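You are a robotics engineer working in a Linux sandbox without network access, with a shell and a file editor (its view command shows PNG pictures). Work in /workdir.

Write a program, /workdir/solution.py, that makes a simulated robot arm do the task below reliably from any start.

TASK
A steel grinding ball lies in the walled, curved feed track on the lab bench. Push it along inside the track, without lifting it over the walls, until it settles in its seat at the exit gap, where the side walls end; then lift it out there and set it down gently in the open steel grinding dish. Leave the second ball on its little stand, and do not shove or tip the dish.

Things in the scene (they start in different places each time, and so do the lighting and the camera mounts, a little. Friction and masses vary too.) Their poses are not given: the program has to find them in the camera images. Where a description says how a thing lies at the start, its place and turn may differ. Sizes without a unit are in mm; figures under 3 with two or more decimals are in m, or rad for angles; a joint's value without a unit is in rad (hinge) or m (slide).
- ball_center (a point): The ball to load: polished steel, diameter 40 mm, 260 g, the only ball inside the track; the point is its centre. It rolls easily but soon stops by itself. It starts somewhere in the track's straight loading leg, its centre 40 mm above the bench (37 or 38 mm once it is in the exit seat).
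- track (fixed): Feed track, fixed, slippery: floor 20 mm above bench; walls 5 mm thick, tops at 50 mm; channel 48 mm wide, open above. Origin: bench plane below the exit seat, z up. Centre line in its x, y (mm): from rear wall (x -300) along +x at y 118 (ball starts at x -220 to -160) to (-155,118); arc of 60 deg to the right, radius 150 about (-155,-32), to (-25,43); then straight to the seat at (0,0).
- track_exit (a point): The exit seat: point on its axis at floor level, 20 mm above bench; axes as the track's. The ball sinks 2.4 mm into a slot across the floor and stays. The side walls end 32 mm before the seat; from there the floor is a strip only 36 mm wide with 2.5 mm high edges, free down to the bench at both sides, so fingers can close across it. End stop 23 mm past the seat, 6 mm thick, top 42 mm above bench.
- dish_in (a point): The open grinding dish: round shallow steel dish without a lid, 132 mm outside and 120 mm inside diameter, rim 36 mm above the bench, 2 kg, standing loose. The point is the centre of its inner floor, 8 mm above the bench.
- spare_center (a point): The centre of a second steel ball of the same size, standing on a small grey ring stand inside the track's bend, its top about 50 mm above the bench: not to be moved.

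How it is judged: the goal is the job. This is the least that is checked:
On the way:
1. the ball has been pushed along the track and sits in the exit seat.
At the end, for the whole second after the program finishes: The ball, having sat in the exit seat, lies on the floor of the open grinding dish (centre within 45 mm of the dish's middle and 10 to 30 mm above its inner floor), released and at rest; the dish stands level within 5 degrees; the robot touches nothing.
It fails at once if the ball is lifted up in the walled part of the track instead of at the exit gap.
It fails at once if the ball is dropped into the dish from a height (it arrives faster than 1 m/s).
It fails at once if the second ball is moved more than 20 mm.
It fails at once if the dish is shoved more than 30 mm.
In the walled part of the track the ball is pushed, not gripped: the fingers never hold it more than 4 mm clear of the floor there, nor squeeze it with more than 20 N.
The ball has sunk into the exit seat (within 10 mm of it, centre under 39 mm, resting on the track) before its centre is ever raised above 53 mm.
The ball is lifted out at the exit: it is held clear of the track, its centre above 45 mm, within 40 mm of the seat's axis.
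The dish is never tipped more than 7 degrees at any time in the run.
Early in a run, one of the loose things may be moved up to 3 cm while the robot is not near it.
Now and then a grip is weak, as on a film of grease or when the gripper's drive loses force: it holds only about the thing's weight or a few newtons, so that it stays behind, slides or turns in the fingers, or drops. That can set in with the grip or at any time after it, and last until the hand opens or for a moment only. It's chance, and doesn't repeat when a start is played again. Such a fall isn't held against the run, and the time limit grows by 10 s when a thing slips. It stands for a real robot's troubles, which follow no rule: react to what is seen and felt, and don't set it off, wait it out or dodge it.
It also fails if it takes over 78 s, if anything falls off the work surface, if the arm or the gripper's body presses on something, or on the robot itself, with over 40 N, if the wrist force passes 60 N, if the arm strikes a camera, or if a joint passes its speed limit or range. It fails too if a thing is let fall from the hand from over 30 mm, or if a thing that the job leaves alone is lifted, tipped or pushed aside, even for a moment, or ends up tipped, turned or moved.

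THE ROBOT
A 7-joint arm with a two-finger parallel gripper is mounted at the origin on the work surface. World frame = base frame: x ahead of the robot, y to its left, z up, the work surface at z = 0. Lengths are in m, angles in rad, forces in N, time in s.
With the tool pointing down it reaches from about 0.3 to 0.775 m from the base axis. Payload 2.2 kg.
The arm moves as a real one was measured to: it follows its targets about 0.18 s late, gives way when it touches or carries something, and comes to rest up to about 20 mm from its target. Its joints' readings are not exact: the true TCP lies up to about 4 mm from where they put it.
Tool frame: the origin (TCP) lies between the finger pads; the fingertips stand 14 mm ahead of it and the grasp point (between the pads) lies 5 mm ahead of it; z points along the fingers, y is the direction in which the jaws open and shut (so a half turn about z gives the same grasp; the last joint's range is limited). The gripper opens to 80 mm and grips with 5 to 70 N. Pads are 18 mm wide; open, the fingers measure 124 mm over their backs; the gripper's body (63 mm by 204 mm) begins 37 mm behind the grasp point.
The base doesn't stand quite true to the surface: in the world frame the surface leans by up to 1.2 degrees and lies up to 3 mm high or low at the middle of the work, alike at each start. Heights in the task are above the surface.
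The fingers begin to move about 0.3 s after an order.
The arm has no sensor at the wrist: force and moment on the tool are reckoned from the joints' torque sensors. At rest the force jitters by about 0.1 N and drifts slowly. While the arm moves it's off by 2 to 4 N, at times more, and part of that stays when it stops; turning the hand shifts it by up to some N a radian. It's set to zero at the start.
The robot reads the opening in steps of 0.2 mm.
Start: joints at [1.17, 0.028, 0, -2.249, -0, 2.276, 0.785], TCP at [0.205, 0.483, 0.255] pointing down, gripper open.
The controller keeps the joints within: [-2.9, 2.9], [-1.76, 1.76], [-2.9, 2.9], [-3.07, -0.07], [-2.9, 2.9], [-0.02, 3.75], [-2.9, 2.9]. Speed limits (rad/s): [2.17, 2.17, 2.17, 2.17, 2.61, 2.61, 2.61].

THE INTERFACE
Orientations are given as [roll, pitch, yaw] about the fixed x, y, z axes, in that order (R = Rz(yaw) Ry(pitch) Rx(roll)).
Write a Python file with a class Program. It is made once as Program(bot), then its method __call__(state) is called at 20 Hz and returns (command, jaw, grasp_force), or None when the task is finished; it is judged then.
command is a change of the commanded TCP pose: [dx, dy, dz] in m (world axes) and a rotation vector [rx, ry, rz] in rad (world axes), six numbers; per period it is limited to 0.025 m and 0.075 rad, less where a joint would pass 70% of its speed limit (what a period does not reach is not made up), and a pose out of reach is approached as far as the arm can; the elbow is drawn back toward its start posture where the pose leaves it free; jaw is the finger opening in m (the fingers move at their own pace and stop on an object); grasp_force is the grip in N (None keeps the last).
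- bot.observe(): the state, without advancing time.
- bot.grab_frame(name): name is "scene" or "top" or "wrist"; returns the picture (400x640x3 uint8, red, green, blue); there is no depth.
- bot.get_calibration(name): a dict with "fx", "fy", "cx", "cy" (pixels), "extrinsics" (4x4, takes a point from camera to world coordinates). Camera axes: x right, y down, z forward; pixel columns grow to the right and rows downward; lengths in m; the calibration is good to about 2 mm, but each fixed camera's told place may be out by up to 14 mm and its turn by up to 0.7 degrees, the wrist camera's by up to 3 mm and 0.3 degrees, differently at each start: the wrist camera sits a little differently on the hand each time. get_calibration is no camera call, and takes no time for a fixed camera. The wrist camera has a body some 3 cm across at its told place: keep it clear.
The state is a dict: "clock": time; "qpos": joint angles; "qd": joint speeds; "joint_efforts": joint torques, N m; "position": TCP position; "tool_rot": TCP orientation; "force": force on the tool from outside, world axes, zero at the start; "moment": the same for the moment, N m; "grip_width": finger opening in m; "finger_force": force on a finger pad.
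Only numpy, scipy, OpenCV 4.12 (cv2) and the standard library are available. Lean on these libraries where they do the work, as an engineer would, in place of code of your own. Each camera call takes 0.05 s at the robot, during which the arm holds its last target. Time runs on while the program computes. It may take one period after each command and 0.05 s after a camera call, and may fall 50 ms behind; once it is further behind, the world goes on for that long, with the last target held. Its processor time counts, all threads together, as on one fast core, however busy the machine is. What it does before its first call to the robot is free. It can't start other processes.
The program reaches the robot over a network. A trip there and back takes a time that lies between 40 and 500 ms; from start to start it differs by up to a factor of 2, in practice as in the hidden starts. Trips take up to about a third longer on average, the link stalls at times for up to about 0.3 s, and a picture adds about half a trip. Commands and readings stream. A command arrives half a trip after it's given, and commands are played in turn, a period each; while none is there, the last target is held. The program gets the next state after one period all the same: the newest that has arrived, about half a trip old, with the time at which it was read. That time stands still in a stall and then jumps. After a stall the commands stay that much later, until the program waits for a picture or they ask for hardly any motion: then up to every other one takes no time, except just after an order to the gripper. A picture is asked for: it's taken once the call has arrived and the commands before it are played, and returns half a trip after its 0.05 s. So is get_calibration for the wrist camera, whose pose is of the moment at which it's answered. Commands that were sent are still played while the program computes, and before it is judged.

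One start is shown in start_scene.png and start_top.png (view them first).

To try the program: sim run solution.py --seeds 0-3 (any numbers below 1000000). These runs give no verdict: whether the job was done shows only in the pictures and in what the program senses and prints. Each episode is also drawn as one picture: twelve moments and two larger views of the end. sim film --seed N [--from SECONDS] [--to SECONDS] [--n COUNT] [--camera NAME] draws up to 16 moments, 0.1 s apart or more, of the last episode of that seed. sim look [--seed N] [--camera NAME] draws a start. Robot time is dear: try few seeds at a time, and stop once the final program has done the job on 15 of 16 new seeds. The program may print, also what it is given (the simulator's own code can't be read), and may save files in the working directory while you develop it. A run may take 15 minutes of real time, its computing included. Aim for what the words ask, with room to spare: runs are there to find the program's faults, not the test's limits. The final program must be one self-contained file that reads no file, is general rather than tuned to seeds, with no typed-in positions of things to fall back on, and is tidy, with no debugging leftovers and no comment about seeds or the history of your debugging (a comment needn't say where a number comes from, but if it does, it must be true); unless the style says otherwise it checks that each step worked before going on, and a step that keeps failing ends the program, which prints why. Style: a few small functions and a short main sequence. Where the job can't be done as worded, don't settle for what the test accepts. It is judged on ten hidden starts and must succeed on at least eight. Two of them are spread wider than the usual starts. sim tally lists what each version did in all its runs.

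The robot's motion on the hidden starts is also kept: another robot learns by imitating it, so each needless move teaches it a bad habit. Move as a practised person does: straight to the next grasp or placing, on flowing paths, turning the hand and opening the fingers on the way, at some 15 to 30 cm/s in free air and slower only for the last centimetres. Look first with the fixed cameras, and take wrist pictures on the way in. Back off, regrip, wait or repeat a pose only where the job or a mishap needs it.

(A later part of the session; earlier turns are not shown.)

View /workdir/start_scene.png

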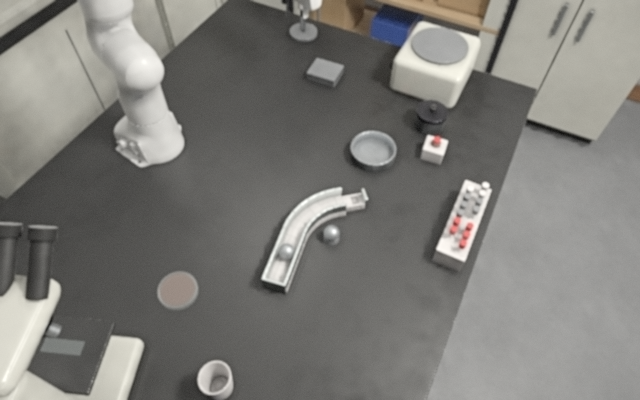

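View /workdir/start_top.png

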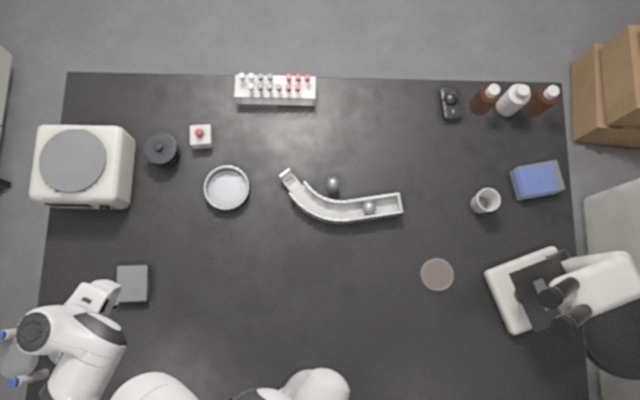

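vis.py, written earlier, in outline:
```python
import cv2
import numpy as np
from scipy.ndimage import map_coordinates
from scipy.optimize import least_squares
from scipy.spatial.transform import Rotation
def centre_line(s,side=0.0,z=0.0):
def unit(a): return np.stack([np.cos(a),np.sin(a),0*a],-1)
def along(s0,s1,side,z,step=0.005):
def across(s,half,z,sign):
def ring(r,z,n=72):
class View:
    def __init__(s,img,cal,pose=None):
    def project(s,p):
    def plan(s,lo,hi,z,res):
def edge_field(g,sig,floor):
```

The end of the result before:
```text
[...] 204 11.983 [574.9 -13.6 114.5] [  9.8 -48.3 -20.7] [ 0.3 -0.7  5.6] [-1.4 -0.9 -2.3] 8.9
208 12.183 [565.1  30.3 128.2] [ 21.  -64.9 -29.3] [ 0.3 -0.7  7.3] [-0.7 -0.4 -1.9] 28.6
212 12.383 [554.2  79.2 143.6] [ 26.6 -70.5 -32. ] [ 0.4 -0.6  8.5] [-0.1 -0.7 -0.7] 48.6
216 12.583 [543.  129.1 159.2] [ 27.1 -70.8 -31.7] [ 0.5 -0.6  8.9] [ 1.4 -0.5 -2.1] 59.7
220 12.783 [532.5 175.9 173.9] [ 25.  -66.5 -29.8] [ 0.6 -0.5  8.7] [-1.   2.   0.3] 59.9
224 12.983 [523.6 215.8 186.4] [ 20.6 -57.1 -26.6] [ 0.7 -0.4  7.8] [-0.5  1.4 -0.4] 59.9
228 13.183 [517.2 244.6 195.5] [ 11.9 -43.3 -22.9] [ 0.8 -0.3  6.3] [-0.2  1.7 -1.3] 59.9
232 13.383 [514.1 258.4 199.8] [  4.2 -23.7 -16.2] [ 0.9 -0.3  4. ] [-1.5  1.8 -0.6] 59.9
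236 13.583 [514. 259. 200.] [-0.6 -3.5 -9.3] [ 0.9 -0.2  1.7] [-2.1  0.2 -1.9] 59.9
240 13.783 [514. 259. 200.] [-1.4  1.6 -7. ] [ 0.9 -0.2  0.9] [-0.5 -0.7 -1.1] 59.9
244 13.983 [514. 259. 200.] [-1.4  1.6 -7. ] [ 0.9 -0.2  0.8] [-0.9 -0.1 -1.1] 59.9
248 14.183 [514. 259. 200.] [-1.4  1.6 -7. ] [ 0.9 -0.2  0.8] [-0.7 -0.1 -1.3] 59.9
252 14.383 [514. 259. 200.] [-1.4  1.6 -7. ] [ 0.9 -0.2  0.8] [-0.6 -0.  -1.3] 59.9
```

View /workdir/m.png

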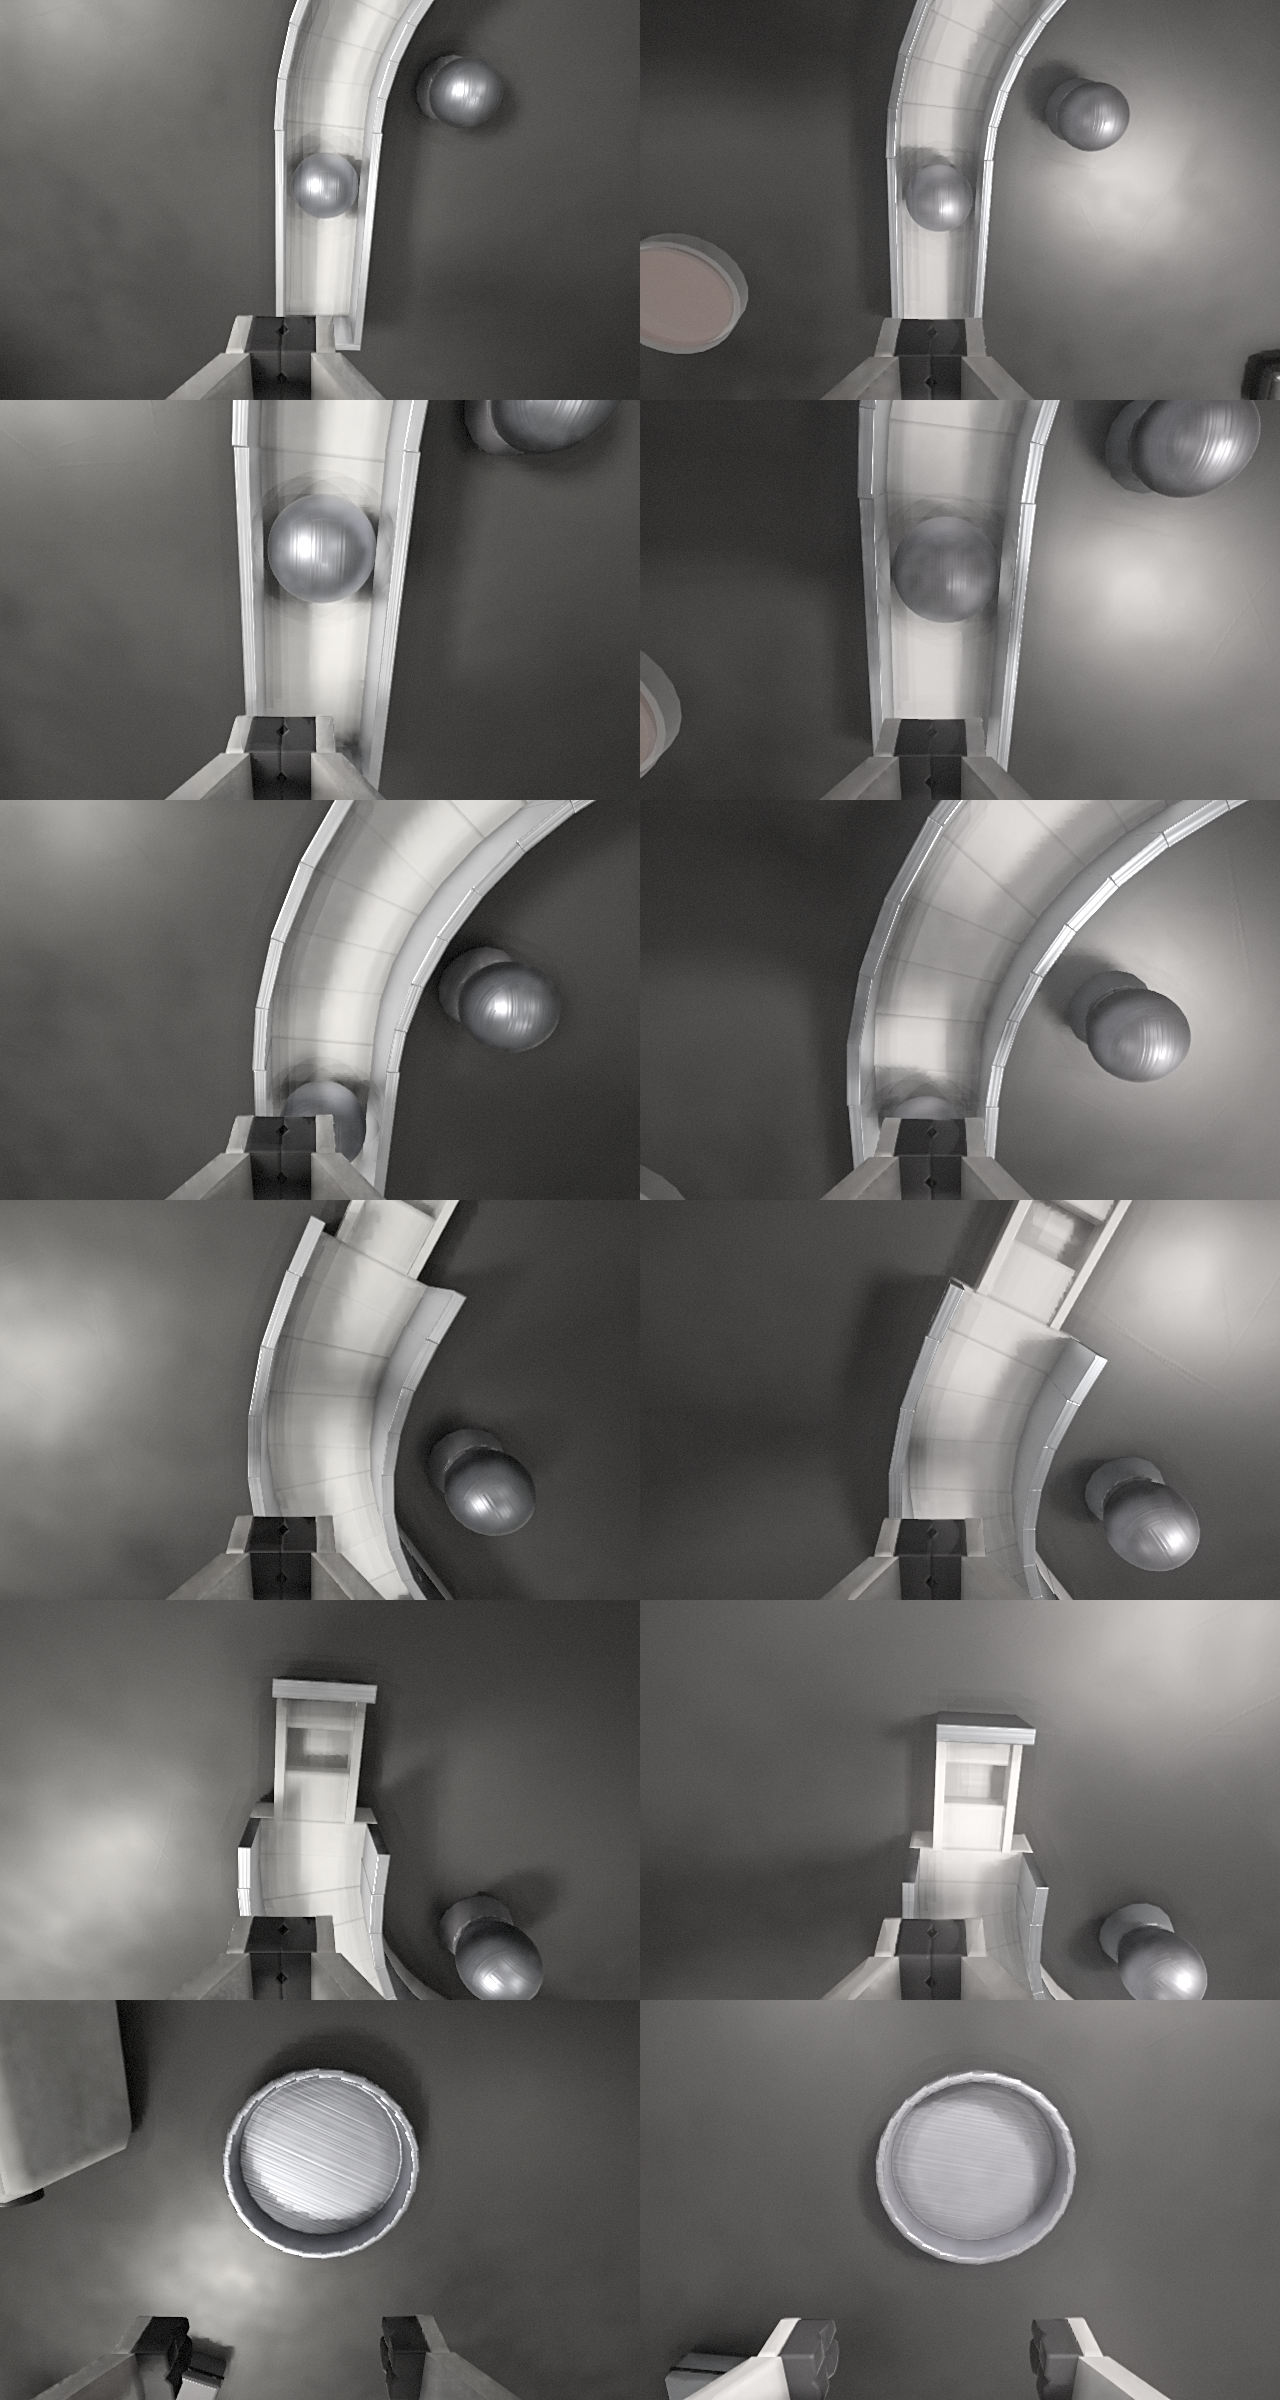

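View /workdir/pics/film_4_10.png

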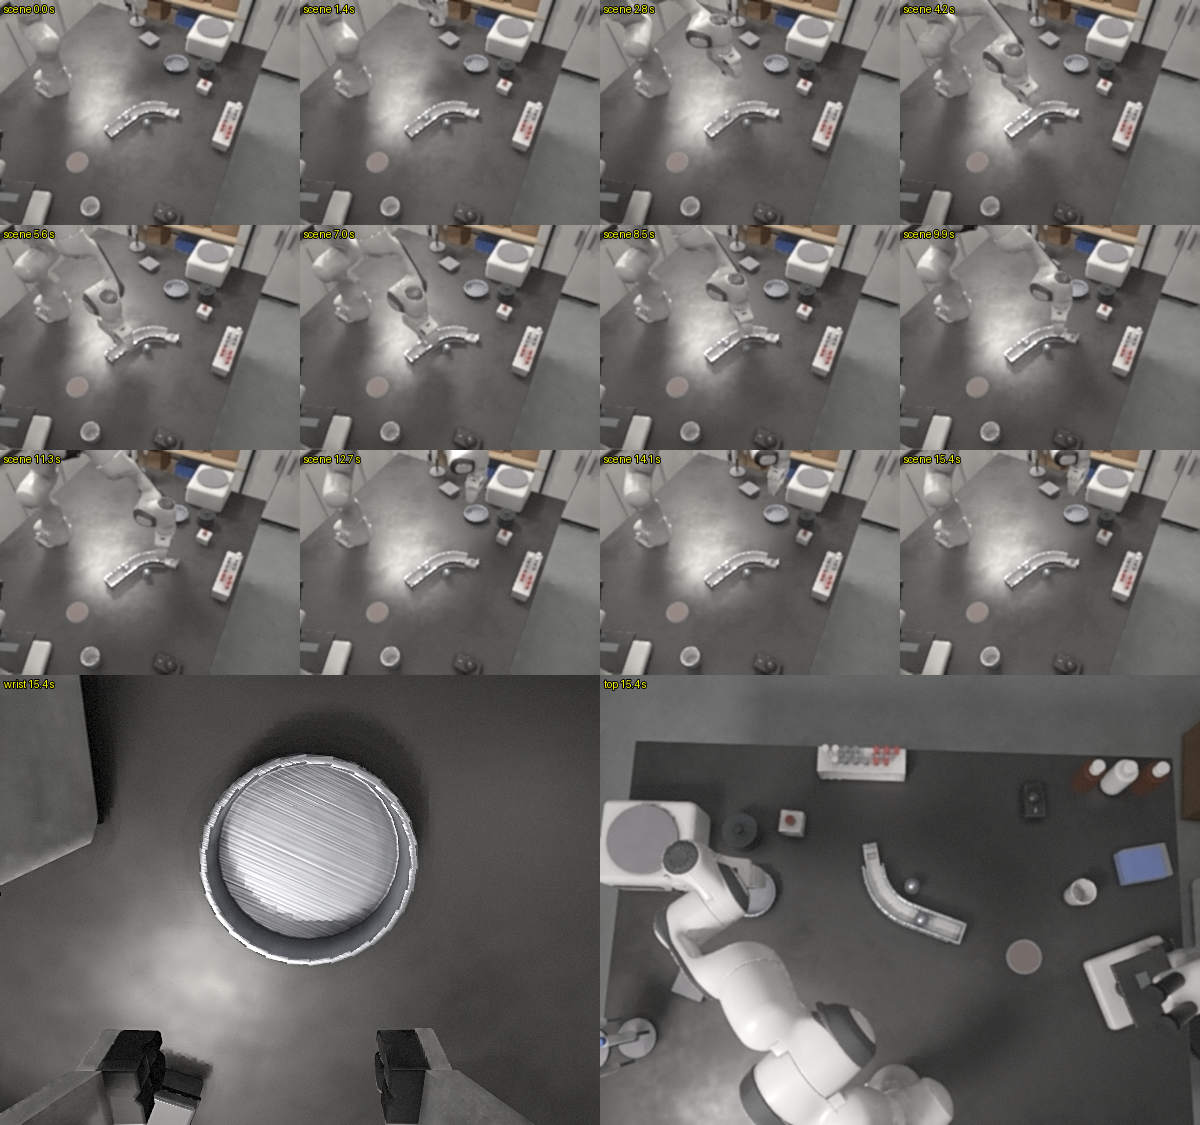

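```bash
cd /workdir; cat >> vis.py <<'E'
def sample(img,uv):
    uv=uv.astype('f4')
    return cv2.remap(img,uv[...,0],uv[...,1],cv2.INTER_LINEAR,borderValue=0)
def fit_edges(view,shape,x0,sigma,reaches=(6,3,2),signed=None):
    """shape(x)->points,inward normals"""
    x=np.array(x0,float)
    G=cv2.GaussianBlur(view.grey,(0,0),.8)
    for reach in reaches:
        p,n=shape(x)
        uv=view.project(p)
        t=view.project(p+1e-4*np.cross(n,[0,0,1]))-uv
        d=t[:,::-1]*[1,-1]; d/=np.linalg.norm(d,axis=1,keepdims=True)
        d*=np.sign(np.sum(d*(view.project(p+1e-4*n)-uv),1))[:,None]
        vis=(uv[:,0]>8)&(uv[:,0]<632)&(uv[:,1]>8)&(uv[:,1]<392)&~((uv[:,1]>305)&(abs(uv[:,0]-290)<70+(uv[:,1]-305)))
        o=np.arange(-reach,reach+.1,.25)
        L=uv[:,None]+o[:,None]*d[:,None]
        g=sample(G,L+.7*d[:,None])-sample(G,L-.7*d[:,None])
        g=np.where(signed[:,None],np.maximum(g,-.3*g),abs(g))
        k=(g*np.exp(-.5*(o/reach)**2)).argmax(1); i=np.arange(len(k))
        ok=vis&(g[i,k]>4)&(k>0)&(k<len(o)-1)
        hit=L[i,k][ok]
        def res(x): return np.r_[np.sum((view.project(shape(x)[0][ok])-hit)*d[ok],1),(x-x0)/sigma]
        r=least_squares(res,x,loss='soft_l1',f_scale=.7,x_scale=sigma,max_nfev=8); x=r.x
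    e=r.fun[:-len(x)]
    return x,np.sum(abs(e)<1.5)/vis.sum(),hit,e
E
cat > t3.py <<'E'
from vis import *
import pickle,glob,time
np.set_printoptions(precision=1,suppress=True,linewidth=200)
INNER=np.vstack([along(0.003,SEAT_S-.034,k*.024,.05) for k in(-1,1)])
M=np.vstack([OUTLINE,INNER]); sg=np.arange(len(M))<len(OUTLINE)
def pose(st):
    T=np.eye(4);T[:3,:3]=Rotation.from_euler('xyz',st['tool_rot']).as_matrix();T[:3,3]=st['position'];return T
mid=centre_line(.2)[0]
def place(x,M):
    R=Rotation.from_euler('zyx',x[3:]); return R.apply(M[:,:3]-mid)+x[:3],R.apply(M[:,3:])
cols=[]
for f in sorted(glob.glob('d/h*.pk')):
    log,pics,(o,yaw,dish)=pickle.load(open(f,'rb'))
    X=np.linalg.inv(pose(pics[2][4]))@pics[2][2]['extrinsics']
    x0=np.r_[o+Rotation.from_euler('z',yaw).apply(mid),yaw,0,0]
    tv=View(pics[0][1],pics[0][2])
    x0,q,_,_=fit_edges(tv,lambda x:place(x,OUTLINE),x0,np.array([.02,.02,.0001,.1,1e-4,1e-4]),(3,2),sg[sg])
    print('top',x0[:3]*1e3,np.degrees(x0[3:]),q)
    ims=[]
    for p in pics[3:8]:
        v=View(p[1],pics[2][2],pose(p[4])@X)
        t=time.process_time()
        if not ims:
            r=search(v,OUTLINE,.05,x0[3]+np.radians([-1.5,0,1.5]),.002,x0[:2]-.25,x0[:2]+.25)
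            x0=np.r_[r[1]+Rotation.from_euler('z',r[2]).apply(mid),r[2],0,0]; print(r[0],x0[:3]*1e3,time.process_time()-t)
        for tl in (.01,1e-4):
            t=time.process_time()
            x,q,hit,e=fit_edges(v,lambda x:place(x,M),x0,np.array([.01,.01,.01,.02,tl,tl]),(10,6,3,2),sg)
            print(x[:3]*1e3,np.degrees(x[3:]),'%.2f %.2f'%(q,e.std()),'seat',place(x,np.zeros((1,6)))[0]*1e3,'%.3f'%(time.process_time()-t))
        if not ims:x0=x
        im=p[1].copy()
        for u in v.project(place(x,M)[0]): cv2.circle(im,tuple(np.rint(u).astype(int).tolist()),1,(255,0,0),-1)
        ims.append(im)
    cols.append(np.vstack(ims))
cv2.imwrite('m.png',np.hstack(cols)[...,::-1])
E
python3 t3.py
```

View /workdir/m.png

```text
top [486.5  29.    0. ] [71. -0. -0.] 1.0
0.47131502628326416 [485.2  13.2   0. ] 0.03185638800000001
[488.9  16.9  -0.7] [69.6  0.  -0.3] 0.99 0.37 seat [[625.5  74.   -1. ]] 0.017
[489.   17.2  -0.3] [69.6  0.  -0. ] 0.99 0.39 seat [[625.5  74.3  -0.3]] 0.017
[490.2  20.1  -1.2] [69.6 -0.2 -0.1] 0.99 0.54 seat [[626.7  77.3  -0.8]] 0.014
[490.4  21.3  -1.1] [69.6  0.  -0. ] 1.00 0.54 seat [[627.   78.6  -1.1]] 0.015
[495.2  23.    4.3] [68.4 -6.9  0.6] 0.73 0.66 seat [[631.9  77.1  21.3]] 0.019
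[499.3  33.3   9.4] [61.9  0.  -0. ] 0.27 1.00 seat [[642.3  71.7   9.4]] 0.017
[490.4  22.2  -0.1] [67.7  0.5  0. ] 0.53 0.55 seat [[628.7  74.8  -1.2]] 0.017
[490.4  21.6  -0.7] [67.9  0.  -0. ] 0.53 0.64 seat [[628.5  74.9  -0.7]] 0.017
[488.4  14.5  17.5] [69.5 -0.1 -0. ] 0.33 0.37 seat [[625.1  71.4  17.6]] 0.017
[488.3  14.6  17.5] [69.4  0.  -0. ] 0.33 0.33 seat [[625.   71.4  17.5]] 0.016
top [ 516.9 -164.7    0. ] [95.9 -0.  -0. ] 1.0
0.4288518726825714 [ 519.1 -180.6    0. ] 0.029202375000000114
[ 519.1 -183.7   -1.4] [93.8 -0.2  0.1] 0.99 0.56 seat [[620.1 -75.5  -0.7]] 0.018
[ 518.9 -183.9   -1.5] [93.8 -0.   0. ] 0.99 0.56 seat [[619.9 -75.7  -1.5]] 0.016
[ 520.7 -182.7   -2.3] [94.  -0.1  0. ] 0.97 0.74 seat [[621.4 -74.3  -2.1]] 0.014
[ 520.6 -182.8   -2.3] [94. -0.  0.] 0.97 0.73 seat [[621.3 -74.3  -2.3]] 0.013
[ 520.3 -179.     1. ] [94.  -3.   4.3] 0.69 0.72 seat [[620.8 -71.2  14.4]] 0.018
[ 517.3 -185.6   -0. ] [93.8 -0.   0. ] 0.50 1.05 seat [[618.3 -77.4  -0. ]] 0.015
[ 514.8 -190.5   -1.2] [96.2  0.1  0.1] 0.45 0.68 seat [[611.3 -78.2  -1.1]] 0.015
[ 514.8 -191.1   -0.8] [96.5 -0.   0. ] 0.45 0.79 seat [[610.6 -78.2  -0.8]] 0.014
[ 517.4 -183.7   -0.5] [94.4  0.   0.2] 0.44 0.25 seat [[617.3 -74.5  -0.1]] 0.014
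[ 517.6 -184.1   -0.3] [94.5 -0.   0. ] 0.45 0.29 seat [[617.3 -74.6  -0.3]] 0.014
```

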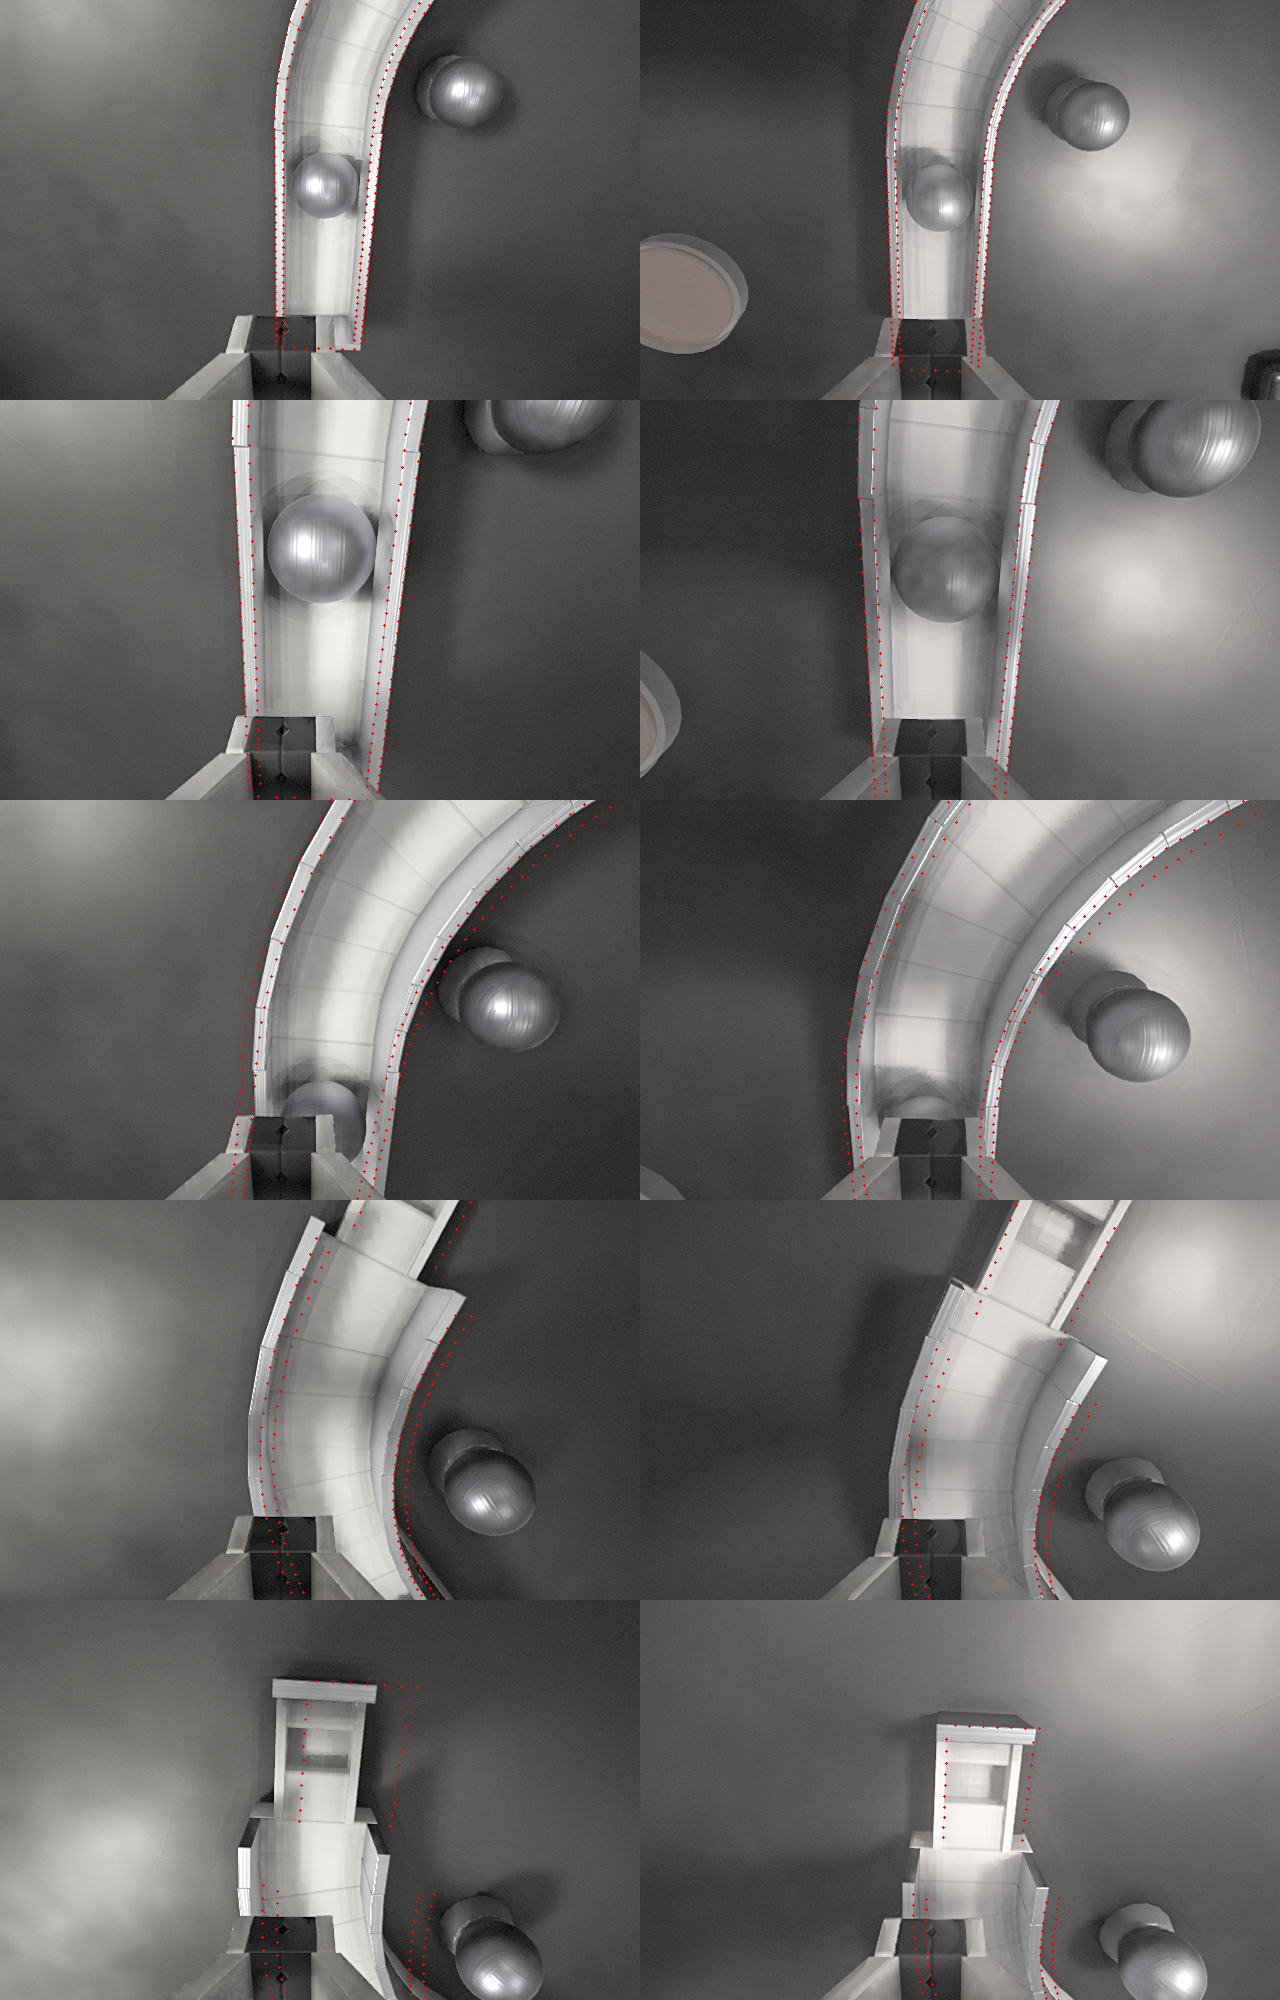

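```bash
cd /workdir; python3 - <<'E'
s=open('t3.py').read()
s=s.replace("""        if not ims:
            r=search(v,OUTLINE,.05,x0[3]+np.radians([-1.5,0,1.5]),.002,x0[:2]-.25,x0[:2]+.25)
            x0=np.r_[r[1]+Rotation.from_euler('z',r[2]).apply(mid),r[2],0,0]; print(r[0],x0[:3]*1e3,time.process_time()-t)
""","""        if not ims: xt=x0
        F=edge_field(v.grey,2,3); best=(-1,)
        for dy in np.radians(np.arange(-4,4.1,1)):
            P,N=place(np.r_[xt[:3],xt[3]+dy,0,0],OUTLINE)
            g=np.mgrid[-.03:.03:.001,-.03:.03:.001,0:1].reshape(3,-1).T
            uv=v.project(P+g[:,None]); t_=v.project(P+1e-4*np.cross(N,[0,0,1]))-v.project(P); d=t_[:,::-1]*[1,-1]; d/=np.linalg.norm(d,axis=1,keepdims=True)
            d*=np.sign(np.sum(d*(v.project(P+1e-4*N)-v.project(P)),1))[:,None]
            S=(sample(F,uv)*d).sum((1,2))
            if S.max()>best[0]: best=(S.max(),np.r_[xt[:3]+g[S.argmax()],xt[3]+dy,0,0])
        x0=best[1]; print('pic; tool',p[4]['position']*1e3,np.degrees(p[4]['tool_rot']),'q',np.degrees(p[4]['qpos']))
""")
open('t4.py','w').write(s)
E
python3 t4.py
```

View /workdir/m.png

```text
top [486.5  29.    0. ] [71. -0. -0.] 1.0
pic; tool [434.7 -62.  170.9] [-179.8    0.5   71.3] q [  15.4   -2.2  -23.7 -148.5   -2.3  146.2  -32.6]
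[489.   16.8  -0.7] [69.5 -0.  -0.3] 0.99 0.37 seat [[625.6  73.9  -1. ]] 0.017
[489.   17.2  -0.3] [69.5  0.  -0. ] 1.00 0.37 seat [[625.6  74.3  -0.3]] 0.014
pic; tool [426.2 -99.9  94.5] [-179.4    0.3   71.3] q [   1.1   10.4  -13.2 -148.7    5.7  158.1  -43.4]
[495.5  34.4  -1.2] [69.6 -0.2 -0.1] 1.00 0.53 seat [[632.   91.6  -0.9]] 0.015
[495.4  34.4  -1.1] [69.6 -0.  -0. ] 1.00 0.55 seat [[632.   91.6  -1.1]] 0.012
pic; tool [450.8 -16.8  97.4] [179.8  -0.6  69.8] q [   3.8   11.1   -5.5 -146.9    4.2  158.2  -30.2]
[489.7  23.2  -0.6] [68.7  0.3  0. ] 0.97 0.65 seat [[627.1  78.3  -1.3]] 0.014
[490.1  23.3  -0.7] [68.7  0.  -0. ] 0.94 0.67 seat [[627.5  78.4  -0.7]] 0.013
pic; tool [513.2  59.9  97.1] [179.6  -0.8  32.7] q [  12.7   18.6   -5.6 -134.6    4.1  154.    16.1]
[488.9  28.    0.4] [67.1  0.9  0.3] 0.98 0.52 seat [[627.8  79.1  -1.5]] 0.016
[488.8  26.8  -0.6] [67.6  0.   0. ] 1.00 0.55 seat [[627.2  79.2  -0.6]] 0.013
pic; tool [579.8  82.4  93.9] [179.9  -0.8  12.9] q [  14.1   27.3   -5.9 -120.     4.9  147.9   36.9]
[485.5  26.   -0.2] [69.5  0.2 -0. ] 1.00 0.40 seat [[622.1  83.   -0.7]] 0.014
[485.6  25.9  -0.6] [69.6  0.   0. ] 1.00 0.40 seat [[622.2  83.1  -0.6]] 0.012
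top [ 516.9 -164.7    0. ] [95.9 -0.  -0. ] 1.0
pic; tool [ 515.  -264.   164.4] [179.7   0.1  95.8] q [  -3.6   19.9  -24.  -121.    12.3  138.9  -86.4]
[ 519.1 -183.7   -1.3] [93.8 -0.2  0.1] 0.99 0.56 seat [[620.2 -75.5  -0.7]] 0.016
[ 518.9 -183.9   -1.4] [93.8 -0.   0. ] 0.99 0.57 seat [[619.9 -75.6  -1.4]] 0.014
pic; tool [ 516.6 -301.8   92.6] [-179.5   -0.6   95.8] q [ -19.1   29.9  -11.2 -115.9    9.9  144.2  -87.8]
[ 520.6 -182.8   -2.4] [94.  0.  0.] 0.93 0.73 seat [[621.4 -74.4  -2.5]] 0.015
[ 520.6 -182.7   -2.3] [94. -0. -0.] 0.98 0.71 seat [[621.4 -74.3  -2.3]] 0.013
pic; tool [ 516.6 -216.7   88.1] [-179.5   -0.8   93.3] q [ -16.5   25.3   -6.1 -124.3    6.   148.5  -75.4]
[ 518.7 -176.9   -1.4] [92.8  0.9 -0. ] 0.99 0.68 seat [[621.7 -70.5  -3. ]] 0.014
[ 519.4 -176.7   -1.4] [92.8  0.  -0. ] 0.97 0.74 seat [[622.3 -70.2  -1.4]] 0.012
pic; tool [ 535.8 -117.7   89.8] [-179.4    0.    56.1] q [  -5.1   23.7   -7.  -126.9    6.   149.7  -27.7]
[ 514.3 -174.9   -0.3] [91.4  0.6  0. ] 0.95 0.41 seat [[619.9 -71.2  -1.3]] 0.015
[ 514.9 -175.3   -0.9] [91.6  0.  -0. ] 0.95 0.51 seat [[620.  -71.1  -0.9]] 0.012
pic; tool [583.5 -73.   94.1] [179.6  -0.7  36.7] q [  -0.8   27.6   -6.2 -119.5    5.7  147.6   -2.9]
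[ 514.  -179.5   -0.8] [94.   0.1  0.1] 0.97 0.18 seat [[614.7 -71.   -0.9]] 0.014
[ 514.2 -179.7   -0.8] [94.1  0.   0. ] 0.97 0.19 seat [[614.7 -71.   -0.8]] 0.012
```

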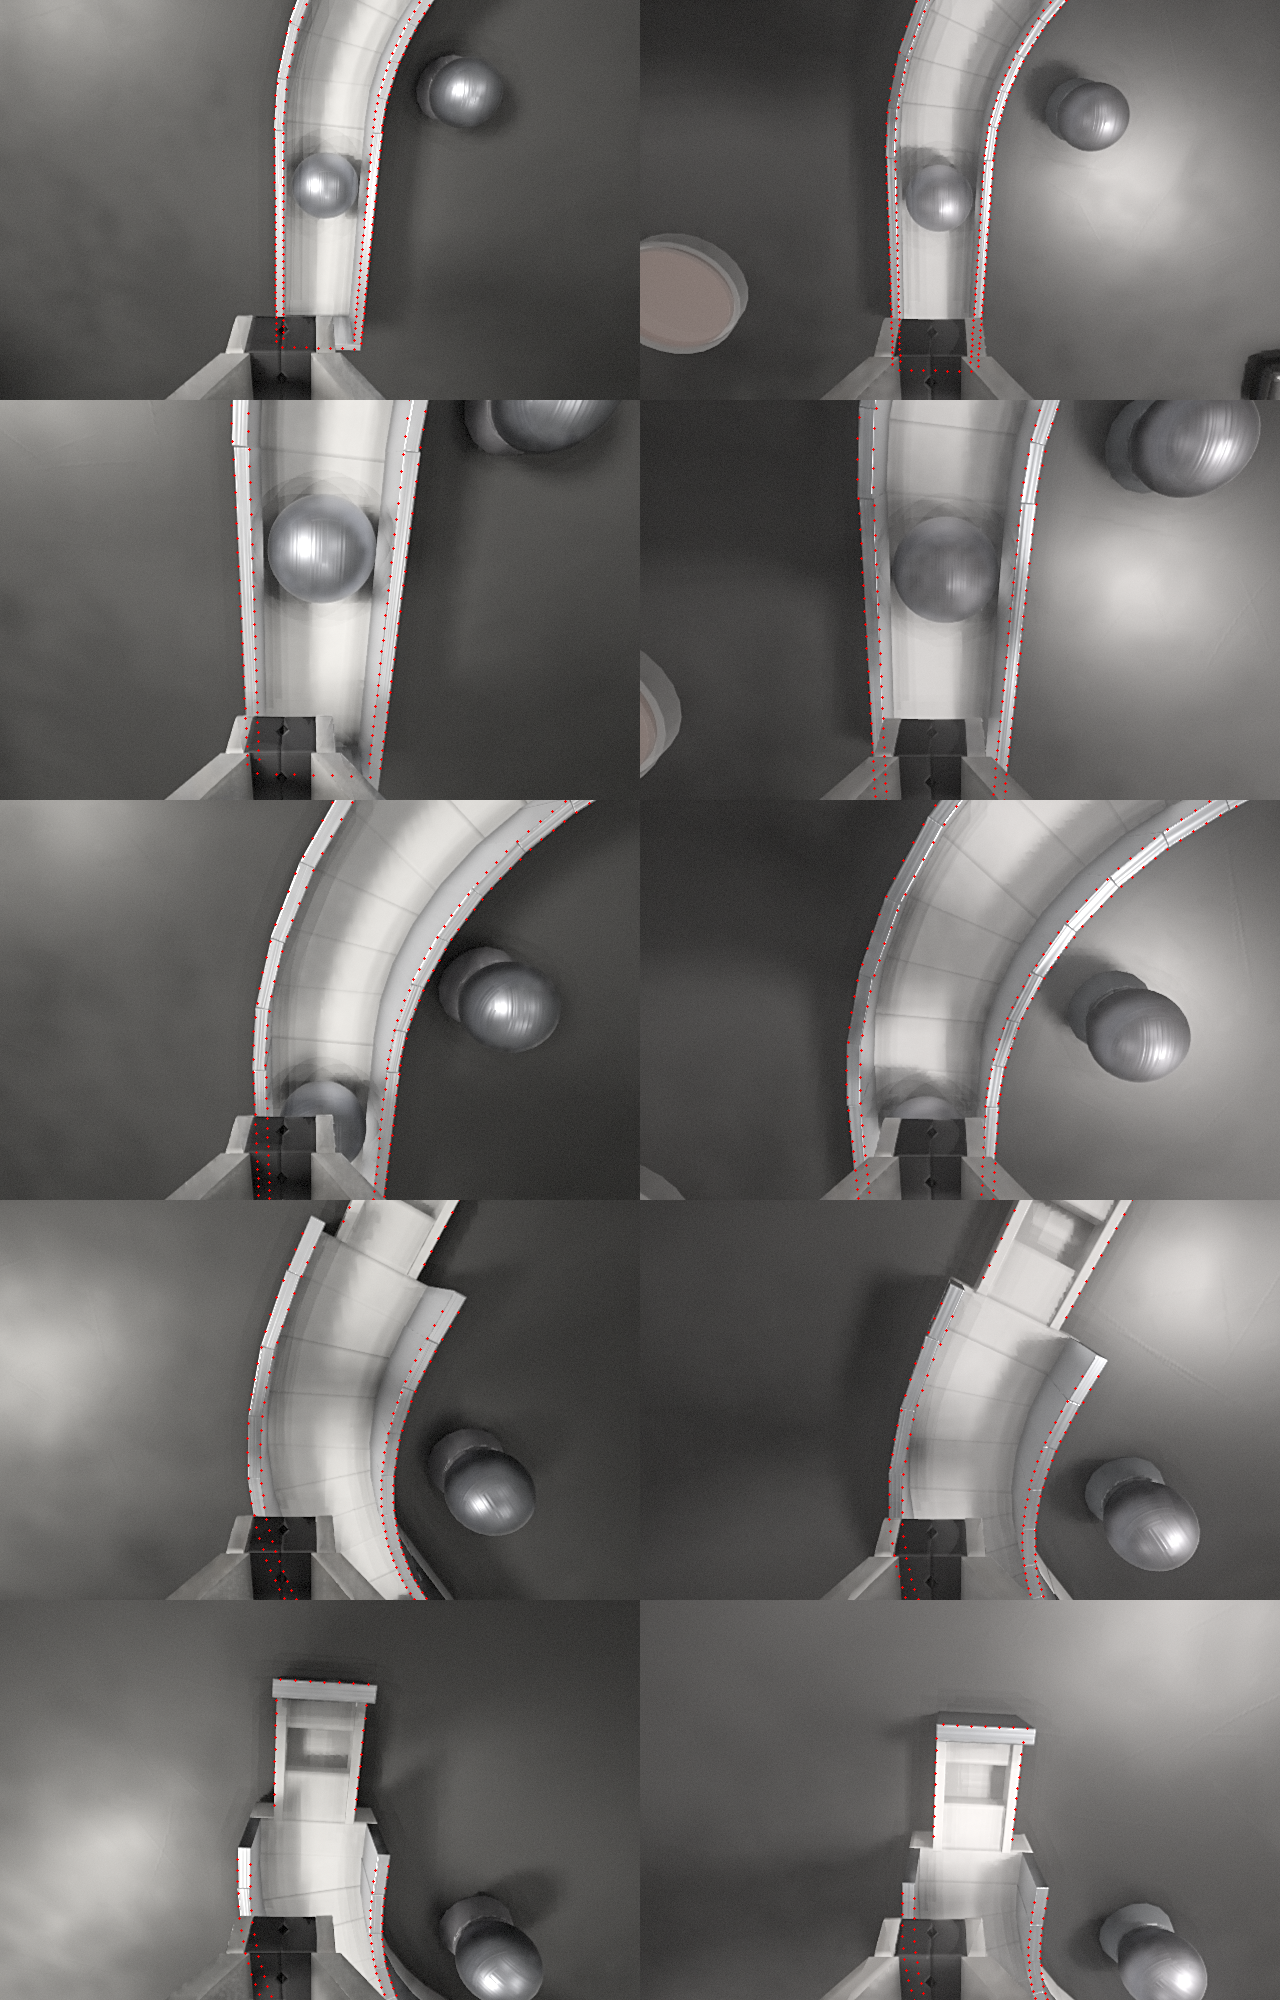

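```bash
cd /workdir; cat > t5.py <<'E'
from vis import *
import pickle,glob
log,pics,info=pickle.load(open(sorted(glob.glob('d/h*.pk'))[0],'rb'))
a=cv2.resize(pics[0][1][90:240,10:250],None,fx=4,fy=4,interpolation=cv2.INTER_CUBIC)
b=cv2.resize(pics[1][1][20:170,300:540],None,fx=4,fy=4,interpolation=cv2.INTER_CUBIC)
cv2.imwrite('m.png',np.vstack([a,b])[...,::-1])
E
python3 t5.py
```

View /workdir/m.png

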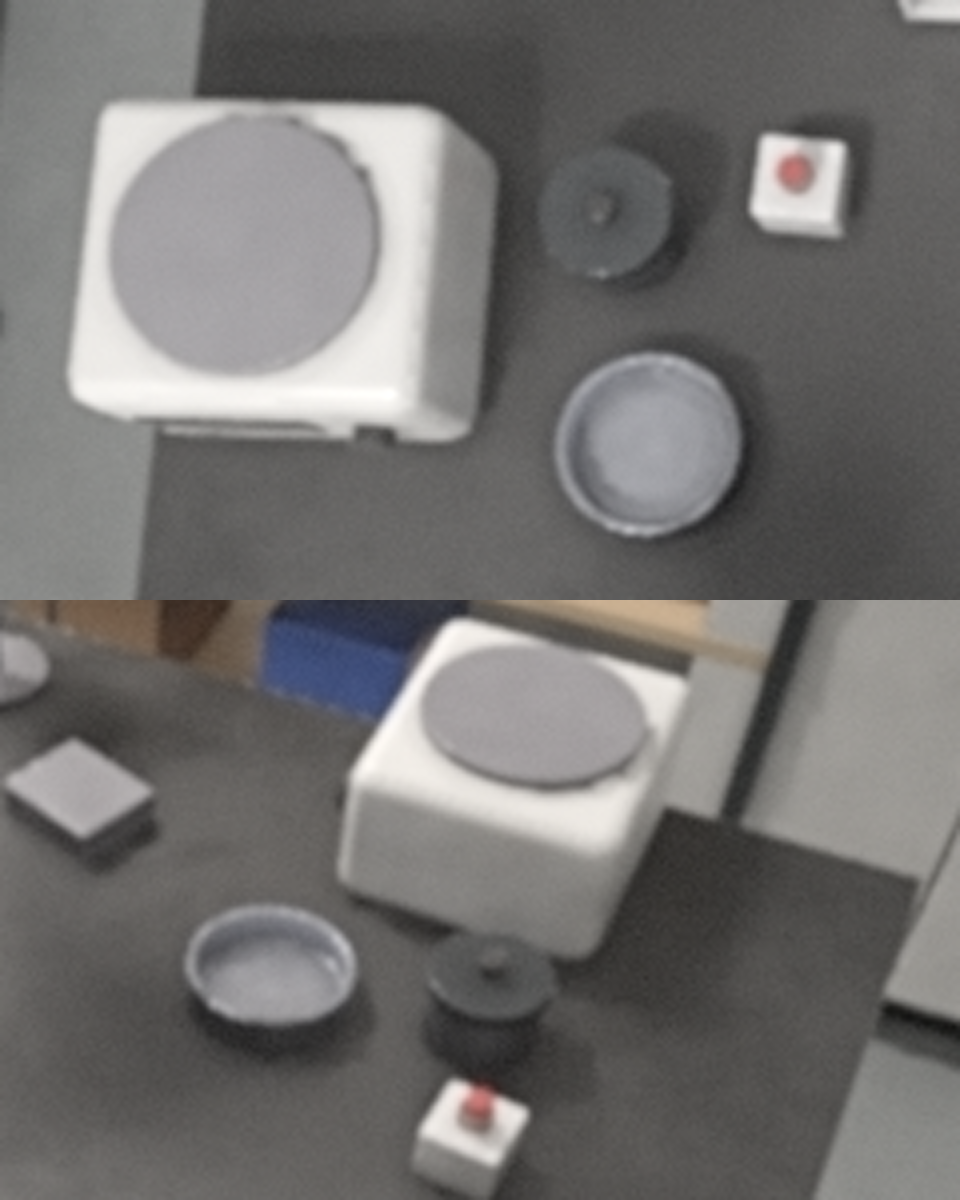

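```bash
cd /workdir; cat >> t5.py <<'E'
A=View(pics[0][1],pics[0][2]);B=View(pics[1][1],pics[1][2])
for n,p,q in [('dish rim',(649,443),(272,965)),('lid',(245,243),(535,712)),('pot knob',(600,208),(492,962)),('pot lid',(606,212),(492,978)),('button',(794,172),(479,1098)),('box',(797,180),(473,1117))]:
    h=cv2.triangulatePoints(A.P,B.P,np.array(p)/4+[10,90],(np.array(q)-[0,600])/4+[300,20]); print(n,(h[:3,0]/h[3]).round(3))
E
python3 t5.py
```

```text
dish rim [0.518 0.41  0.047]
lid [0.632 0.655 0.155]
pot knob [0.679 0.443 0.085]
pot lid [0.681 0.445 0.069]
button [0.713 0.31  0.077]
box [0.712 0.313 0.056]
```

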